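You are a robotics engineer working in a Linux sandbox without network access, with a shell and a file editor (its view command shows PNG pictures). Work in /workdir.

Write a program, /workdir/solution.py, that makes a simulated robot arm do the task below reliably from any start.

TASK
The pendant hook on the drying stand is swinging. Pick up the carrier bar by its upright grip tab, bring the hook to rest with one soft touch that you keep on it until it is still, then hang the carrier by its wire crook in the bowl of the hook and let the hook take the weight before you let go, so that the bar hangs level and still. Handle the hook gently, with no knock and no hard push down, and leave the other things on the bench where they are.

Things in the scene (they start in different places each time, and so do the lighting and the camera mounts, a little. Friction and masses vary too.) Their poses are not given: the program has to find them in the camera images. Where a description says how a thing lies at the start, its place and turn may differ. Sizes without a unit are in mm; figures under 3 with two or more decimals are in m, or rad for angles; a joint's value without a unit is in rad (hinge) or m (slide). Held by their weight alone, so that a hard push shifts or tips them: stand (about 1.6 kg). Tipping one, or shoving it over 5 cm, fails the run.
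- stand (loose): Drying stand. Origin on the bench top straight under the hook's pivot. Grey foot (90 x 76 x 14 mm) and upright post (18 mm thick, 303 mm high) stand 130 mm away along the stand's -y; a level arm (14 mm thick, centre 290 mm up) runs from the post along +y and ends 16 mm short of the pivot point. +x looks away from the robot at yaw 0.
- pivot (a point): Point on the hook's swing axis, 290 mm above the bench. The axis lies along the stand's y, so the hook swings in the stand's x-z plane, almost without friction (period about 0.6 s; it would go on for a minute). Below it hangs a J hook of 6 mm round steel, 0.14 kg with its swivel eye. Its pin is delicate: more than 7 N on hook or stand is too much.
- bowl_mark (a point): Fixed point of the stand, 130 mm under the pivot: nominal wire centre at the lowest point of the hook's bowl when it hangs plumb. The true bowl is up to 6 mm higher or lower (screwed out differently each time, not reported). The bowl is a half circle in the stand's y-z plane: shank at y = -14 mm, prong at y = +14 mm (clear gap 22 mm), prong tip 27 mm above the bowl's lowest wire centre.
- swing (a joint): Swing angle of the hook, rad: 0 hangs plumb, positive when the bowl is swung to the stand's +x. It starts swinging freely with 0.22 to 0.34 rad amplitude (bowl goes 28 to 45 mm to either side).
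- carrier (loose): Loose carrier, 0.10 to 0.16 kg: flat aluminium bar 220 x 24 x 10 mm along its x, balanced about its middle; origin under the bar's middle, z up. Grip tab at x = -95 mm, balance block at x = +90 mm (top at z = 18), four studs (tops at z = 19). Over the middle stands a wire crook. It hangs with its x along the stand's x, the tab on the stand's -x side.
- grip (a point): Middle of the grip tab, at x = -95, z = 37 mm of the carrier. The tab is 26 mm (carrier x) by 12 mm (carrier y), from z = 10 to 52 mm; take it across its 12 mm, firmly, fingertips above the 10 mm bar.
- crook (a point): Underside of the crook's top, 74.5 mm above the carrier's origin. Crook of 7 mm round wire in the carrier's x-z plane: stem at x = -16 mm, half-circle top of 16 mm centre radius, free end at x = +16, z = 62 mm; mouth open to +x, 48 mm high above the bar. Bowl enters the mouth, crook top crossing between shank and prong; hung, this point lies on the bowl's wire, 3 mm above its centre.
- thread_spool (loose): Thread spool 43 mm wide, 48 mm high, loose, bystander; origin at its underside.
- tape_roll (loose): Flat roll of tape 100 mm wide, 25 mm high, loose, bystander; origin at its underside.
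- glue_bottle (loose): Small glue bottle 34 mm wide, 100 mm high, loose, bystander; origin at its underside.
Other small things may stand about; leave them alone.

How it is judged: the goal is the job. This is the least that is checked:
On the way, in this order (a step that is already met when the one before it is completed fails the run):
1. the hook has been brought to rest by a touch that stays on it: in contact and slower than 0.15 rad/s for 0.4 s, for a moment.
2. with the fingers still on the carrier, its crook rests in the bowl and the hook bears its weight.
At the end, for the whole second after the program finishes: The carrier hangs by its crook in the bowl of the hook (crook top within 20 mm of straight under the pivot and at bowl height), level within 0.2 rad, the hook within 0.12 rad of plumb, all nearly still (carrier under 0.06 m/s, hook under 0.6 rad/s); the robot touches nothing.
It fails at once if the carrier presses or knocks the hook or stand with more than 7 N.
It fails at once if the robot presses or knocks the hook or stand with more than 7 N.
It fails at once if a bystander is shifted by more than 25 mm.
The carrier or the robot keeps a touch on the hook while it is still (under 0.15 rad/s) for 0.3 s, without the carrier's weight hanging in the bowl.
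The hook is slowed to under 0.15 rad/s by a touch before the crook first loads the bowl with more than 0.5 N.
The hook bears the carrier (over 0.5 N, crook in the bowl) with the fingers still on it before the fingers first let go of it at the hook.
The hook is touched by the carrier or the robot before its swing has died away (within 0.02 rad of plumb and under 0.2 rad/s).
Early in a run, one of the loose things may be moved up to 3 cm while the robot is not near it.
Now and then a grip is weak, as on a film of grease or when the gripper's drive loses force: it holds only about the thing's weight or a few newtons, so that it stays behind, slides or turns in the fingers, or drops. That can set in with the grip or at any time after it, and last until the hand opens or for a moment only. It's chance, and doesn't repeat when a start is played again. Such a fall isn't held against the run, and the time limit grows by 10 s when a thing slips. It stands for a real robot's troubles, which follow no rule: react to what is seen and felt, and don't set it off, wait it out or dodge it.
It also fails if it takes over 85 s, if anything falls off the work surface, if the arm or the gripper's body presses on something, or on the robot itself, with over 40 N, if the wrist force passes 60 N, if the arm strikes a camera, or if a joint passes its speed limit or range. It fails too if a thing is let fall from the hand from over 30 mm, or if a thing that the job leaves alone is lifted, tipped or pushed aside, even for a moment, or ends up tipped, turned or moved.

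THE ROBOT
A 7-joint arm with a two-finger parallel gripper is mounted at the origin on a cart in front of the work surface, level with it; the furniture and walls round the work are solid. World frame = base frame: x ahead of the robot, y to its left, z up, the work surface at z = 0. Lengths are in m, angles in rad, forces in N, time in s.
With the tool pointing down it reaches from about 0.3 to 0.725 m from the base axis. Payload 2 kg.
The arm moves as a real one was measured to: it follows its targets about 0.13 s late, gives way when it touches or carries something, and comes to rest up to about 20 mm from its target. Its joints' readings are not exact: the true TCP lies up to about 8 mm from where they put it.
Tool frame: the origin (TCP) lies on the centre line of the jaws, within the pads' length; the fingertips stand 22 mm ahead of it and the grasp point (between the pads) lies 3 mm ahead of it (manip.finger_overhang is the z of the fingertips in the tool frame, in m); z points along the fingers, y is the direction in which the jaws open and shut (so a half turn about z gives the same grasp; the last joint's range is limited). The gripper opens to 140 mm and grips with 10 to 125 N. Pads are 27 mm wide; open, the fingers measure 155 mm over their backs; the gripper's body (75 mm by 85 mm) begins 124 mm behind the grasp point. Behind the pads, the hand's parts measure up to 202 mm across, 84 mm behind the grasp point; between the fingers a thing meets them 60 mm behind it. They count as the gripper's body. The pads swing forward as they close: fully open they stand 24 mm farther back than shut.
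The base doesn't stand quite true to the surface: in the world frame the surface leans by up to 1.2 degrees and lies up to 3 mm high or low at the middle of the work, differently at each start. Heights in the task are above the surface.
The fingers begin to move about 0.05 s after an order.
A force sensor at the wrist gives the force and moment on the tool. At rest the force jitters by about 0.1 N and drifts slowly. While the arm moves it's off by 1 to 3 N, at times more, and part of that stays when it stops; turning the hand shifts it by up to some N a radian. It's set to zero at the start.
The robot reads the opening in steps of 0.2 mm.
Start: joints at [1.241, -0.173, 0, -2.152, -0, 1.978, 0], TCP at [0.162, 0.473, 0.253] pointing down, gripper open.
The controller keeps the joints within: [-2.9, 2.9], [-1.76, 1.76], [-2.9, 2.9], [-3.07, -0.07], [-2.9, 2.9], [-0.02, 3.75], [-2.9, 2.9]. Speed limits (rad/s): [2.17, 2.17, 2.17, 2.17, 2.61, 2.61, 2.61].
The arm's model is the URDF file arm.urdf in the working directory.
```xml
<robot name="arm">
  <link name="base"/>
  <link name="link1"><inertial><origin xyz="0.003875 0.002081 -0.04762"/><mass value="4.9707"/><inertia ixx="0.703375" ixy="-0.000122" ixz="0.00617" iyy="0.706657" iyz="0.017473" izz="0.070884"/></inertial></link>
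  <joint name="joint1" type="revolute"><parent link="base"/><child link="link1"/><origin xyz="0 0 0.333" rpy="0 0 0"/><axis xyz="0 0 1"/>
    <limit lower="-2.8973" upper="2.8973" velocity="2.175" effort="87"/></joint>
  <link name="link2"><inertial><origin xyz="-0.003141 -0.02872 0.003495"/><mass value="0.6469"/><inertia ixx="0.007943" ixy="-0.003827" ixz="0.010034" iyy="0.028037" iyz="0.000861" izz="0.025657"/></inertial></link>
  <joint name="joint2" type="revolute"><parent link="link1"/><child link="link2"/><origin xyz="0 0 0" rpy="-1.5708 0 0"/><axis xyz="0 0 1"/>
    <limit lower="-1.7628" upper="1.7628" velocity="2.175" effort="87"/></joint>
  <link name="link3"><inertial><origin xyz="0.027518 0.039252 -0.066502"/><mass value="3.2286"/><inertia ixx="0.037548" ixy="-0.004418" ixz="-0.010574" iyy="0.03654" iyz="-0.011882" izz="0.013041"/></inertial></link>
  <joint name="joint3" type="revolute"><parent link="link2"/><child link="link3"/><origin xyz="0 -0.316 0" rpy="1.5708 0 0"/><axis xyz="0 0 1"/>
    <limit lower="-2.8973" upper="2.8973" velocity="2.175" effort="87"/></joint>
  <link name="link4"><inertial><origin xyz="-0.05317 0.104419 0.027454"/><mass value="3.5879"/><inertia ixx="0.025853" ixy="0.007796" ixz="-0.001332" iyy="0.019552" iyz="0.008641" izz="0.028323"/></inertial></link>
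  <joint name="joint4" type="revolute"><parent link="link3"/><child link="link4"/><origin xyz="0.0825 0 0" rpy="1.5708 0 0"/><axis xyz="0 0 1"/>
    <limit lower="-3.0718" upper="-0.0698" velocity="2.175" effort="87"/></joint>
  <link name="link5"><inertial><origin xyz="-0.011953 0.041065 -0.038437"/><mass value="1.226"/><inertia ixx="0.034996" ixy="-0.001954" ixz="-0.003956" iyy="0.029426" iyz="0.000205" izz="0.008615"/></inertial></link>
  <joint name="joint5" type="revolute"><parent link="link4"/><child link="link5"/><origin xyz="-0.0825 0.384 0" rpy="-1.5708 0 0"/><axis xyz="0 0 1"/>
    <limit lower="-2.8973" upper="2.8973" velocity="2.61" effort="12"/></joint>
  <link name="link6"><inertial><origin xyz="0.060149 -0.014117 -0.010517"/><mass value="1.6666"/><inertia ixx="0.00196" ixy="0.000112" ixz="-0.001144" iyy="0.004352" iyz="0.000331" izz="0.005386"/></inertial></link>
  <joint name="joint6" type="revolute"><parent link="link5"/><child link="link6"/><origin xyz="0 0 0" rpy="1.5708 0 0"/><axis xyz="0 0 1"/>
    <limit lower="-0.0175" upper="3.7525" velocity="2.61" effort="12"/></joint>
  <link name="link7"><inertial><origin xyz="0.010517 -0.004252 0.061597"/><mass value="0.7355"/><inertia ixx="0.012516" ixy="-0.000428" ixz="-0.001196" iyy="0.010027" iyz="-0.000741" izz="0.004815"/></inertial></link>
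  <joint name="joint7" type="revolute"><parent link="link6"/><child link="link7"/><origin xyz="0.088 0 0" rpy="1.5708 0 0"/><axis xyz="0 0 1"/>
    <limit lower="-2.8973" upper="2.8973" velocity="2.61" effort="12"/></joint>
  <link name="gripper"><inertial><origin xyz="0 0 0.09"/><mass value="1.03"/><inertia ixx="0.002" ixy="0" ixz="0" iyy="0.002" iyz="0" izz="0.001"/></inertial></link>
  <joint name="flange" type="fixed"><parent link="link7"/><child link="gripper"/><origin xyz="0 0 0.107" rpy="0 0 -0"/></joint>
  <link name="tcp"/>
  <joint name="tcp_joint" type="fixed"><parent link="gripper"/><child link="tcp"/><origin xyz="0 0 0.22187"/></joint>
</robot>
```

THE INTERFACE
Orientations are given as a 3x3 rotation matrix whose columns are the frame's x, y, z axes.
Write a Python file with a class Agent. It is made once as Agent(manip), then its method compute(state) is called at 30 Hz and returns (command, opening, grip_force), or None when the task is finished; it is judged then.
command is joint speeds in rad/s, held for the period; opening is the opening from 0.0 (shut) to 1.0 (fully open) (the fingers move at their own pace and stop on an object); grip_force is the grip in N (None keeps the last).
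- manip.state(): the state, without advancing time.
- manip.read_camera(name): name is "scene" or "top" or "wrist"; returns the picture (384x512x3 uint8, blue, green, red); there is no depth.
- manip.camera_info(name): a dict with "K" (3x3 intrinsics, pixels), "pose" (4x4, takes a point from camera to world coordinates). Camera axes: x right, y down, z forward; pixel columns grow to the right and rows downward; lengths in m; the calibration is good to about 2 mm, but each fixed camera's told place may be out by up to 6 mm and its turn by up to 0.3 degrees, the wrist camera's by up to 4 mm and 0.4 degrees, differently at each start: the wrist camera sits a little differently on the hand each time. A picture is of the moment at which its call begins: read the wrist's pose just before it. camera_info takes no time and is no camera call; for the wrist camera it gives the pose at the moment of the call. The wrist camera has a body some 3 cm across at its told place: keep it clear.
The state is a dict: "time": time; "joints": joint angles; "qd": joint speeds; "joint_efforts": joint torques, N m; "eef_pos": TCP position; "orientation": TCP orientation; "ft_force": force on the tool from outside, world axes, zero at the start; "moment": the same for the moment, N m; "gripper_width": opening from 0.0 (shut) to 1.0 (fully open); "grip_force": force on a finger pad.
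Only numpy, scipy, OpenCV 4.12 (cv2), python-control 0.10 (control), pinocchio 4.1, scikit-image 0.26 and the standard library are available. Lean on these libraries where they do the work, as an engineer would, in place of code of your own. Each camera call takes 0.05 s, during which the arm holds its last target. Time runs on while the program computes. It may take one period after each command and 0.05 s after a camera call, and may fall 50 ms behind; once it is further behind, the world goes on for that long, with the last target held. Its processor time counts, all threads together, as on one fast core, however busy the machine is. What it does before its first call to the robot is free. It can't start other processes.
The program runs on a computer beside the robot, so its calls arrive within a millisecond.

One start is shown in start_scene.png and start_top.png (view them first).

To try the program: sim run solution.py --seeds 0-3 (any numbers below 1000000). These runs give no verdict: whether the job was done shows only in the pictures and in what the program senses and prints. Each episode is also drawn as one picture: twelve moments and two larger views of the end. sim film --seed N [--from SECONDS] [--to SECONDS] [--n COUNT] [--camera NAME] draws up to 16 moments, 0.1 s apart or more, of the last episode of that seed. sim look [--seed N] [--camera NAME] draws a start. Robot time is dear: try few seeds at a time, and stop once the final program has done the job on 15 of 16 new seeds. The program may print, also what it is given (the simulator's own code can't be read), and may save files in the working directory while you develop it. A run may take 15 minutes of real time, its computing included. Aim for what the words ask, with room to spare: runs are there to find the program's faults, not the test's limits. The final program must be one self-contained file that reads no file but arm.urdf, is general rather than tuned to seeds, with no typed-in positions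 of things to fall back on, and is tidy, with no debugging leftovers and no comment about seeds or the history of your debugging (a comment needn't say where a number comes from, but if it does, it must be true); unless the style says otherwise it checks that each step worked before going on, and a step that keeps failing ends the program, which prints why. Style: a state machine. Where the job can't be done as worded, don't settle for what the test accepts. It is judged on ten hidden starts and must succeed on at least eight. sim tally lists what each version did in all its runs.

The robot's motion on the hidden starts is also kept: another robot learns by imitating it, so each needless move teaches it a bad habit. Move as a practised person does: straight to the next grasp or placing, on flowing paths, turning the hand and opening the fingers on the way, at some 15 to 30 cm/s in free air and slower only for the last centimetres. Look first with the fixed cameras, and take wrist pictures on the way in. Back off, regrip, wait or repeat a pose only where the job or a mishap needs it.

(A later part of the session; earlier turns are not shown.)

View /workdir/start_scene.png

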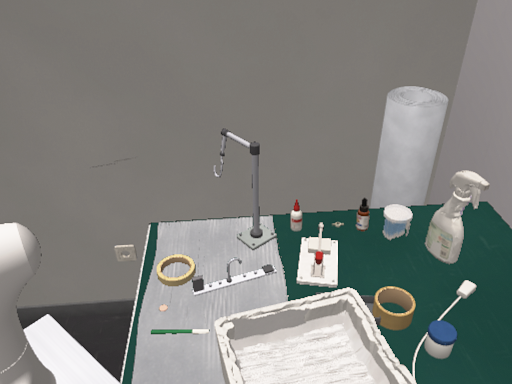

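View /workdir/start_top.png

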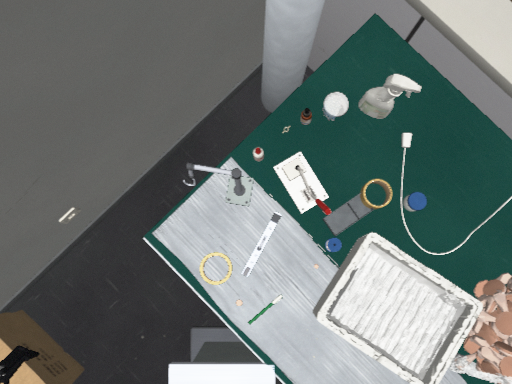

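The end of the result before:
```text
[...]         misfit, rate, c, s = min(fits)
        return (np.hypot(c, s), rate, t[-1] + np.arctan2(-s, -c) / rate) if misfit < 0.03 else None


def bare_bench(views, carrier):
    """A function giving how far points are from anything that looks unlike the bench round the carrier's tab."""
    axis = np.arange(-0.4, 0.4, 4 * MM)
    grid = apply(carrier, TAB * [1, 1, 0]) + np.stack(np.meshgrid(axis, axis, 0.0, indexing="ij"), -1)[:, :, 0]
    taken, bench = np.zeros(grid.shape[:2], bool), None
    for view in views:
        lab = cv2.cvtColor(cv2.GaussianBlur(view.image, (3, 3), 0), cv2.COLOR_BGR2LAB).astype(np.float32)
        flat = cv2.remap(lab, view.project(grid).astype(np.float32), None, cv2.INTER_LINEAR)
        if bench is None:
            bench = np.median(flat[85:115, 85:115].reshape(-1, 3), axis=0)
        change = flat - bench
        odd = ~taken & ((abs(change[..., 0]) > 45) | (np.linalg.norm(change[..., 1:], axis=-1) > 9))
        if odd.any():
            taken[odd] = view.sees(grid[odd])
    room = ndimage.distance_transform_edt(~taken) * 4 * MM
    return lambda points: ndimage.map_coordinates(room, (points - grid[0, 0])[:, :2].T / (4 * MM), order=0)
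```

View /workdir/pics/part_4_17.png

```bash
cd /workdir && cat dev/inj_base.py; python3 - <<'P'
import pickle,numpy as np
d=pickle.load(open('data/r17.pkl','rb'))
print(d['S'])
for l in d['L']:
    if 5.6<l['time']<9.6: print(f"{l['time']:.2f} w={l['gripper_width']*140:.1f} g={l['grip_force']:.1f} p={np.round(l['eef_pos'],3)} F={np.round(l['ft_force'],1)} M={np.round(l['moment'],2)}")
P
```

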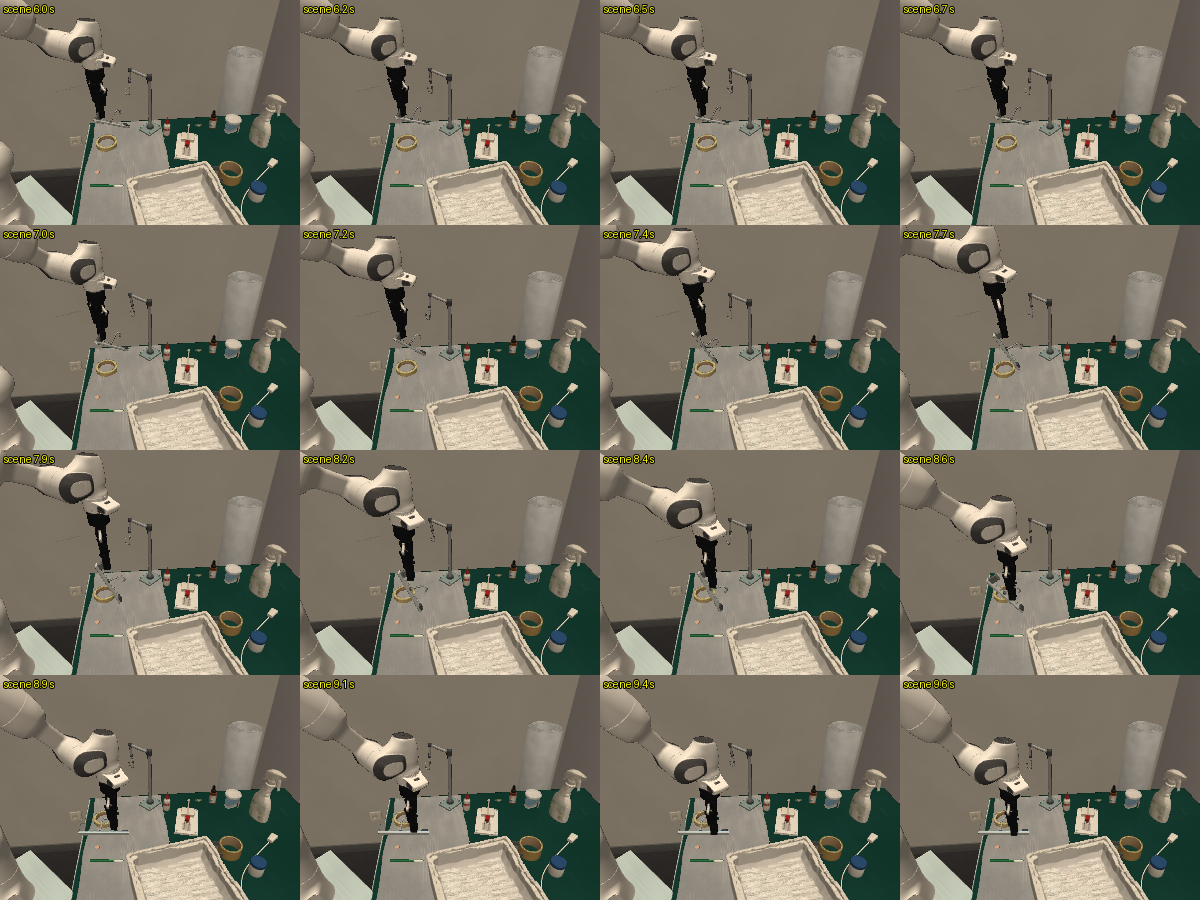

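```text

class _P:
    def __init__(s,m): s.m=m; s.mask=None
    def __getattr__(s,k): return getattr(s.m,k)
    def state(s): return s.fix(s.m.state())
    def fix(s,st):
        if s.mask is not None and st['gripper_width']*140>4: st=dict(st,grip_force=70.,gripper_width=10/140)
        return st
_B2=Agent
class Agent(_B2):
    def __init__(s,m): s.px=_P(m); s.t0=None; s.over=False; super().__init__(s.px)
    def compute(s,st):
        r=super().compute(s.px.fix(st))
        if r is None: return r
        t=s.now; e=[x for x,n in s.S if n==_WHEN]
        if s.t0 is None and e and t>=e[0]+_AFTER: s.t0=t; s.n=0; print('INJECT',round(t,2))
        if s.t0 is not None and not s.over:
            s.px.mask=1; s.n+=1
            if r[1]>0 or t>s.t0+_DUR+.35: s.over=True; s.px.mask=None
            elif t<s.t0+_DUR or s.n==1: return r[0],_OPEN/140,_FORCE
        return r
[(0.0, 'survey'), (0.1667, 'reach'), (2.75, 'descend'), (4.1, 'grip'), (4.5, 'carry'), (5.9583, 'recover'), (6.6917, 'set_down'), (9.9167, 'withdraw'), (10.5167, 'survey'), (10.6833, 'survey'), (11.075, 'survey'), (11.4583, 'survey'), (11.8417, 'survey')]
5.62 w=10.0 g=70.0 p=[0.431 0.032 0.155] F=[ 1.7 -0.5  0.2] M=[0.31 0.25 0.12]
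5.66 w=10.0 g=70.0 p=[0.435 0.038 0.156] F=[-0.1 -1.5 -1.2] M=[0.09 0.36 0.05]
5.69 w=10.0 g=70.0 p=[0.439 0.044 0.156] F=[-0.1 -0.6 -1.6] M=[0.07 0.28 0.07]
5.72 w=10.0 g=70.0 p=[0.444 0.049 0.157] F=[ 0.7  0.1 -2.2] M=[0.1  0.16 0.1 ]
5.76 w=10.0 g=70.0 p=[0.45  0.054 0.158] F=[ 1.6 -0.2 -2.1] M=[0.16 0.09 0.11]
5.79 w=10.0 g=70.0 p=[0.456 0.059 0.158] F=[-1.3 -1.3 -1.9] M=[-0.13  0.63 -0.05]
5.83 w=10.0 g=70.0 p=[0.462 0.064 0.158] F=[ 0.1 -0.3 -1.9] M=[0.21 0.17 0.13]
5.91 w=10.0 g=70.0 p=[0.478 0.074 0.16 ] F=[ 3.4 -0.7 -0.1] M=[0.1  0.11 0.04]
5.99 w=10.0 g=70.0 p=[0.492 0.083 0.16 ] F=[ 4.   0.3 -0.4] M=[0.16 0.06 0.08]
6.03 w=10.0 g=70.0 p=[0.496 0.085 0.16 ] F=[ 3.4 -0.1  0.4] M=[0.11 0.11 0.07]
6.06 w=10.0 g=70.0 p=[0.5   0.088 0.16 ] F=[2.9 0.5 0.2] M=[0.13 0.04 0.08]
6.09 w=10.0 g=70.0 p=[0.504 0.09  0.16 ] F=[ 2.8  0.  -0.4] M=[0.13 0.02 0.08]
6.12 w=10.0 g=70.0 p=[0.507 0.092 0.16 ] F=[ 2.7 -0.1 -0.4] M=[0.13 0.01 0.08]
6.16 w=10.0 g=70.0 p=[0.509 0.093 0.16 ] F=[ 3.3 -0.6 -1.4] M=[0.14 0.02 0.09]
6.19 w=10.0 g=70.0 p=[0.51  0.094 0.161] F=[ 2.9  0.1 -1. ] M=[0.12 0.05 0.09]
6.22 w=10.0 g=70.0 p=[0.511 0.094 0.161] F=[ 2.6 -0.3 -1. ] M=[0.09 0.08 0.08]
6.26 w=10.0 g=70.0 p=[0.511 0.094 0.161] F=[ 1.7 -1.  -0.3] M=[0.04 0.22 0.07]
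6.29 w=10.0 g=70.0 p=[0.511 0.094 0.161] F=[ 1.5 -1.  -0.8] M=[0.05 0.18 0.07]
6.38 w=10.0 g=70.0 p=[0.511 0.094 0.161] F=[ 2.  -0.7 -0.8] M=[0.04 0.16 0.07]
6.56 w=10.0 g=70.0 p=[0.511 0.094 0.161] F=[ 1.8 -1.  -0.8] M=[0.04 0.16 0.07]
6.64 w=10.0 g=70.0 p=[0.51  0.094 0.161] F=[ 2.  -0.8 -0.7] M=[0.05 0.17 0.08]
6.78 w=10.0 g=70.0 p=[0.51  0.094 0.161] F=[ 1.6 -0.9 -1.1] M=[0.05 0.17 0.07]
6.82 w=10.0 g=70.0 p=[0.51  0.094 0.161] F=[ 1.7 -0.8 -1.1] M=[0.07 0.15 0.08]
6.85 w=10.0 g=70.0 p=[0.51  0.094 0.162] F=[ 1.7 -0.7 -1.2] M=[0.09 0.15 0.09]
6.88 w=10.0 g=70.0 p=[0.51  0.094 0.162] F=[ 2.  -0.5 -1.5] M=[0.11 0.14 0.09]
6.92 w=10.0 g=70.0 p=[0.509 0.093 0.163] F=[ 2.6 -0.6 -1.9] M=[0.11 0.14 0.09]
6.95 w=10.0 g=70.0 p=[0.509 0.093 0.163] F=[ 3.1 -0.5 -2.1] M=[0.11 0.14 0.09]
6.98 w=10.0 g=70.0 p=[0.508 0.092 0.165] F=[ 2.9 -0.6 -2.3] M=[0.12 0.13 0.1 ]
7.02 w=10.0 g=70.0 p=[0.508 0.091 0.166] F=[ 2.2  0.  -2.5] M=[0.14 0.12 0.09]
7.05 w=10.0 g=70.0 p=[0.507 0.09  0.169] F=[ 2.3  0.1 -2.2] M=[0.16 0.13 0.11]
7.08 w=10.0 g=70.0 p=[0.506 0.088 0.171] F=[ 1.3  0.4 -2.8] M=[0.15 0.13 0.1 ]
7.12 w=10.0 g=70.0 p=[0.505 0.086 0.175] F=[ 1.5 -0.2 -2.6] M=[0.15 0.13 0.11]
7.15 w=10.0 g=70.0 p=[0.504 0.084 0.179] F=[ 1.4  0.7 -2.2] M=[0.16 0.14 0.09]
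7.18 w=10.0 g=70.0 p=[0.502 0.081 0.183] F=[ 2.  -1.  -0.8] M=[0.15 0.15 0.1 ]
7.22 w=10.0 g=70.0 p=[0.5   0.078 0.188] F=[ 2.1 -0.1 -0.4] M=[0.14 0.16 0.09]
7.25 w=10.0 g=70.0 p=[0.498 0.074 0.194] F=[ 1.3 -0.6 -0.3] M=[0.13 0.2  0.1 ]
7.28 w=10.0 g=70.0 p=[0.496 0.07  0.199] F=[ 2.   0.5 -1.5] M=[0.12 0.22 0.1 ]
7.32 w=10.0 g=70.0 p=[0.494 0.066 0.204] F=[ 2.6  0.3 -1.4] M=[0.11 0.24 0.09]
7.35 w=10.0 g=70.0 p=[0.491 0.062 0.21 ] F=[ 2.6  0.1 -0.7] M=[0.13 0.27 0.09]
7.38 w=10.0 g=70.0 p=[0.488 0.058 0.215] F=[ 2.6  0.2 -0.2] M=[0.3  0.3  0.12]
7.42 w=10.0 g=70.0 p=[0.486 0.053 0.22 ] F=[ 2.4  0.3 -0.7] M=[0.14 0.37 0.11]
7.45 w=10.0 g=70.0 p=[0.483 0.049 0.224] F=[ 2.2  0.2 -0.8] M=[0.16 0.35 0.11]
7.48 w=10.0 g=70.0 p=[0.48  0.044 0.228] F=[ 2.8  0.5 -0.6] M=[0.25 0.35 0.11]
7.52 w=10.0 g=70.0 p=[0.477 0.039 0.232] F=[ 2.1  0.1 -0. ] M=[0.23 0.35 0.11]
7.55 w=10.0 g=70.0 p=[0.474 0.034 0.235] F=[ 1.4  0.6 -1.8] M=[0.22 0.34 0.11]
7.58 w=10.0 g=70.0 p=[0.471 0.029 0.237] F=[ 1.6 -0.9 -0.9] M=[0.23 0.32 0.11]
7.62 w=10.0 g=70.0 p=[0.468 0.023 0.239] F=[ 1.1 -0.4 -0.1] M=[0.22 0.33 0.11]
7.65 w=10.0 g=70.0 p=[0.465 0.017 0.24 ] F=[ 2.3 -0.3  0.4] M=[0.22 0.33 0.11]
7.68 w=10.0 g=70.0 p=[0.462 0.012 0.241] F=[ 1.6 -0.9 -1.6] M=[0.25 0.32 0.1 ]
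7.72 w=10.0 g=70.0 p=[0.459 0.006 0.241] F=[ 0.5 -1.9 -1.2] M=[0.22 0.31 0.1 ]
7.75 w=10.0 g=70.0 p=[0.456 0.    0.241] F=[ 0.7 -1.9 -0.5] M=[0.22 0.31 0.1 ]
7.78 w=10.0 g=70.0 p=[ 0.453 -0.006  0.24 ] F=[ 2.4 -1.1 -0.8] M=[0.23 0.29 0.1 ]
7.82 w=10.0 g=70.0 p=[ 0.45  -0.012  0.239] F=[ 2.2 -2.3 -1.3] M=[0.17 0.28 0.09]
7.85 w=10.0 g=70.0 p=[ 0.447 -0.017  0.237] F=[ 3.4 -2.2 -2.4] M=[0.18 0.27 0.1 ]
7.88 w=10.0 g=70.0 p=[ 0.444 -0.023  0.235] F=[ 3.7 -1.9 -2.3] M=[0.19 0.22 0.1 ]
7.92 w=10.0 g=70.0 p=[ 0.441 -0.028  0.232] F=[ 2.1 -1.  -2. ] M=[0.18 0.18 0.1 ]
7.95 w=10.0 g=70.0 p=[ 0.438 -0.033  0.229] F=[ 1.2 -0.7 -0.9] M=[0.18 0.28 0.1 ]
7.98 w=10.0 g=70.0 p=[ 0.435 -0.037  0.226] F=[ 2.  -1.9 -1.3] M=[0.16 0.23 0.09]
8.02 w=10.0 g=70.0 p=[ 0.433 -0.042  0.222] F=[ 2.5 -4.3 -0.7] M=[0.12 0.26 0.1 ]
8.05 w=10.0 g=70.0 p=[ 0.43  -0.046  0.218] F=[ 2.4 -2.8  0.5] M=[0.1  0.25 0.08]
8.08 w=10.0 g=70.0 p=[ 0.428 -0.05   0.214] F=[ 1.9 -2.4 -0.5] M=[0.08 0.23 0.08]
8.12 w=10.0 g=70.0 p=[ 0.427 -0.053  0.209] F=[ 0.5 -1.2  9.9] M=[0.66 0.64 0.11]
8.15 w=10.0 g=70.0 p=[ 0.427 -0.055  0.206] F=[ 1.1 -1.6 13.6] M=[0.84 0.5  0.12]
8.18 w=10.0 g=70.0 p=[ 0.429 -0.057  0.203] F=[ 1.4 -1.6 12.4] M=[0.71 0.28 0.12]
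8.22 w=10.0 g=70.0 p=[ 0.43  -0.058  0.2  ] F=[ 1.5 -1.6 11.4] M=[0.58 0.16 0.11]
8.25 w=10.0 g=70.0 p=[ 0.43  -0.06   0.195] F=[ 1.6 -1.9 11.5] M=[0.61 0.18 0.13]
8.28 w=10.0 g=70.0 p=[ 0.431 -0.061  0.19 ] F=[ 1.3 -1.3 14.6] M=[0.72 0.23 0.13]
8.32 w=10.0 g=70.0 p=[ 0.431 -0.062  0.184] F=[ 0.7 -0.8 15.7] M=[0.8  0.24 0.14]
8.35 w=10.0 g=70.0 p=[ 0.431 -0.062  0.177] F=[ 0.2 -0.9 14. ] M=[0.78 0.19 0.14]
8.38 w=10.0 g=70.0 p=[ 0.432 -0.063  0.17 ] F=[ 2.  -1.8 11.5] M=[0.64 0.21 0.13]
8.42 w=10.0 g=70.0 p=[ 0.431 -0.063  0.163] F=[ 1.6 -2.9  5.9] M=[0.44 0.16 0.12]
8.45 w=10.0 g=70.0 p=[ 0.43  -0.063  0.154] F=[ 0.3 -2.3  1.1] M=[0.22 0.04 0.11]
8.48 w=10.0 g=70.0 p=[ 0.428 -0.064  0.144] F=[ 0.6 -1.1  0.2] M=[0.35 0.05 0.08]
8.52 w=10.0 g=70.0 p=[ 0.426 -0.064  0.133] F=[ 2.2 -2.  -0.7] M=[0.15 0.14 0.11]
8.55 w=10.0 g=70.0 p=[ 0.423 -0.064  0.123] F=[ 0.7 -1.9 -1.4] M=[0.22 0.24 0.1 ]
8.58 w=10.0 g=70.0 p=[ 0.422 -0.064  0.114] F=[ 1.4 -3.5 -2. ] M=[0.14 0.22 0.1 ]
8.62 w=10.0 g=70.0 p=[ 0.42  -0.064  0.106] F=[ 1.3 -3.7 -2.2] M=[0.24 0.24 0.09]
8.65 w=10.0 g=70.0 p=[ 0.42  -0.064  0.099] F=[ 0.8 -2.4 -1.4] M=[0.35 0.28 0.11]
8.68 w=10.0 g=70.0 p=[ 0.42  -0.065  0.093] F=[ 1.  -1.7 -2.3] M=[0.21 0.18 0.09]
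8.72 w=10.0 g=70.0 p=[ 0.42  -0.065  0.089] F=[ 2.  -0.7 -1.7] M=[0.14 0.17 0.11]
8.75 w=10.0 g=70.0 p=[ 0.421 -0.065  0.086] F=[ 1.1 -2.  -1.2] M=[0.19 0.13 0.09]
8.78 w=10.0 g=70.0 p=[ 0.422 -0.065  0.083] F=[ 1.3 -1.8 -1. ] M=[0.16 0.1  0.11]
8.82 w=10.0 g=70.0 p=[ 0.423 -0.065  0.081] F=[ 1.4 -1.2 -0.2] M=[0.17 0.09 0.11]
8.85 w=10.0 g=70.0 p=[ 0.424 -0.065  0.08 ] F=[ 2.2 -2.  -0.1] M=[0.16 0.08 0.1 ]
8.88 w=10.0 g=70.0 p=[ 0.425 -0.065  0.078] F=[ 2.2 -2.   0.5] M=[0.17 0.07 0.1 ]
8.92 w=10.0 g=70.0 p=[ 0.425 -0.066  0.077] F=[ 1.2 -2.4  0.8] M=[0.17 0.07 0.1 ]
8.95 w=10.0 g=70.0 p=[ 0.425 -0.066  0.076] F=[ 1.4 -2.3  0.5] M=[0.17 0.09 0.1 ]
8.98 w=10.0 g=70.0 p=[ 0.425 -0.066  0.074] F=[ 1.7 -2.7  0.3] M=[0.17 0.11 0.11]
9.02 w=10.0 g=70.0 p=[ 0.424 -0.065  0.072] F=[ 1.9 -2.9  0.1] M=[0.17 0.13 0.11]
9.05 w=10.0 g=70.0 p=[ 0.423 -0.065  0.07 ] F=[ 2.9 -3.1  0. ] M=[0.17 0.16 0.11]
9.08 w=10.0 g=70.0 p=[ 0.423 -0.065  0.068] F=[ 1.8 -2.8  0.2] M=[0.18 0.17 0.1 ]
9.12 w=10.0 g=70.0 p=[ 0.422 -0.065  0.066] F=[ 2.  -2.5  0. ] M=[0.18 0.17 0.1 ]
9.15 w=10.0 g=70.0 p=[ 0.422 -0.065  0.064] F=[ 1.3 -2.5  0.3] M=[0.18 0.19 0.1 ]
9.18 w=10.0 g=70.0 p=[ 0.422 -0.065  0.062] F=[ 1.6 -2.3 -0.3] M=[0.17 0.18 0.1 ]
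9.22 w=10.0 g=70.0 p=[ 0.422 -0.065  0.06 ] F=[ 1.7 -2.  -0.7] M=[0.17 0.16 0.1 ]
9.25 w=10.0 g=70.0 p=[ 0.422 -0.065  0.058] F=[ 1.9 -1.9 -0.3] M=[0.18 0.16 0.11]
9.28 w=10.0 g=70.0 p=[ 0.422 -0.065  0.056] F=[ 2.6 -2.3 -0.4] M=[0.18 0.14 0.1 ]
9.32 w=10.0 g=70.0 p=[ 0.422 -0.065  0.055] F=[ 2.2 -2.  -0.5] M=[0.18 0.13 0.09]
9.35 w=10.0 g=70.0 p=[ 0.422 -0.065  0.053] F=[ 2.2 -2.5 -0.6] M=[0.18 0.13 0.1 ]
9.38 w=10.0 g=70.0 p=[ 0.422 -0.065  0.052] F=[ 1.9 -2.6  0. ] M=[0.18 0.14 0.11]
9.42 w=10.0 g=70.0 p=[ 0.422 -0.065  0.051] F=[ 1.4 -2.4  0.1] M=[0.18 0.13 0.1 ]
9.45 w=10.0 g=70.0 p=[ 0.422 -0.065  0.051] F=[ 1.7 -2.3 -0.3] M=[0.17 0.13 0.1 ]
9.48 w=10.0 g=70.0 p=[ 0.422 -0.065  0.05 ] F=[ 1.7 -2.3  0. ] M=[0.18 0.14 0.1 ]
9.52 w=10.0 g=70.0 p=[ 0.423 -0.065  0.05 ] F=[ 1.8 -2.3 -0.1] M=[0.17 0.13 0.1 ]
9.55 w=10.0 g=70.0 p=[ 0.423 -0.065  0.049] F=[ 1.6 -2.5  0.1] M=[0.18 0.14 0.1 ]
9.58 w=10.0 g=70.0 p=[ 0.423 -0.065  0.049] F=[ 1.  -1.8  2.6] M=[0.38 0.36 0.11]
```

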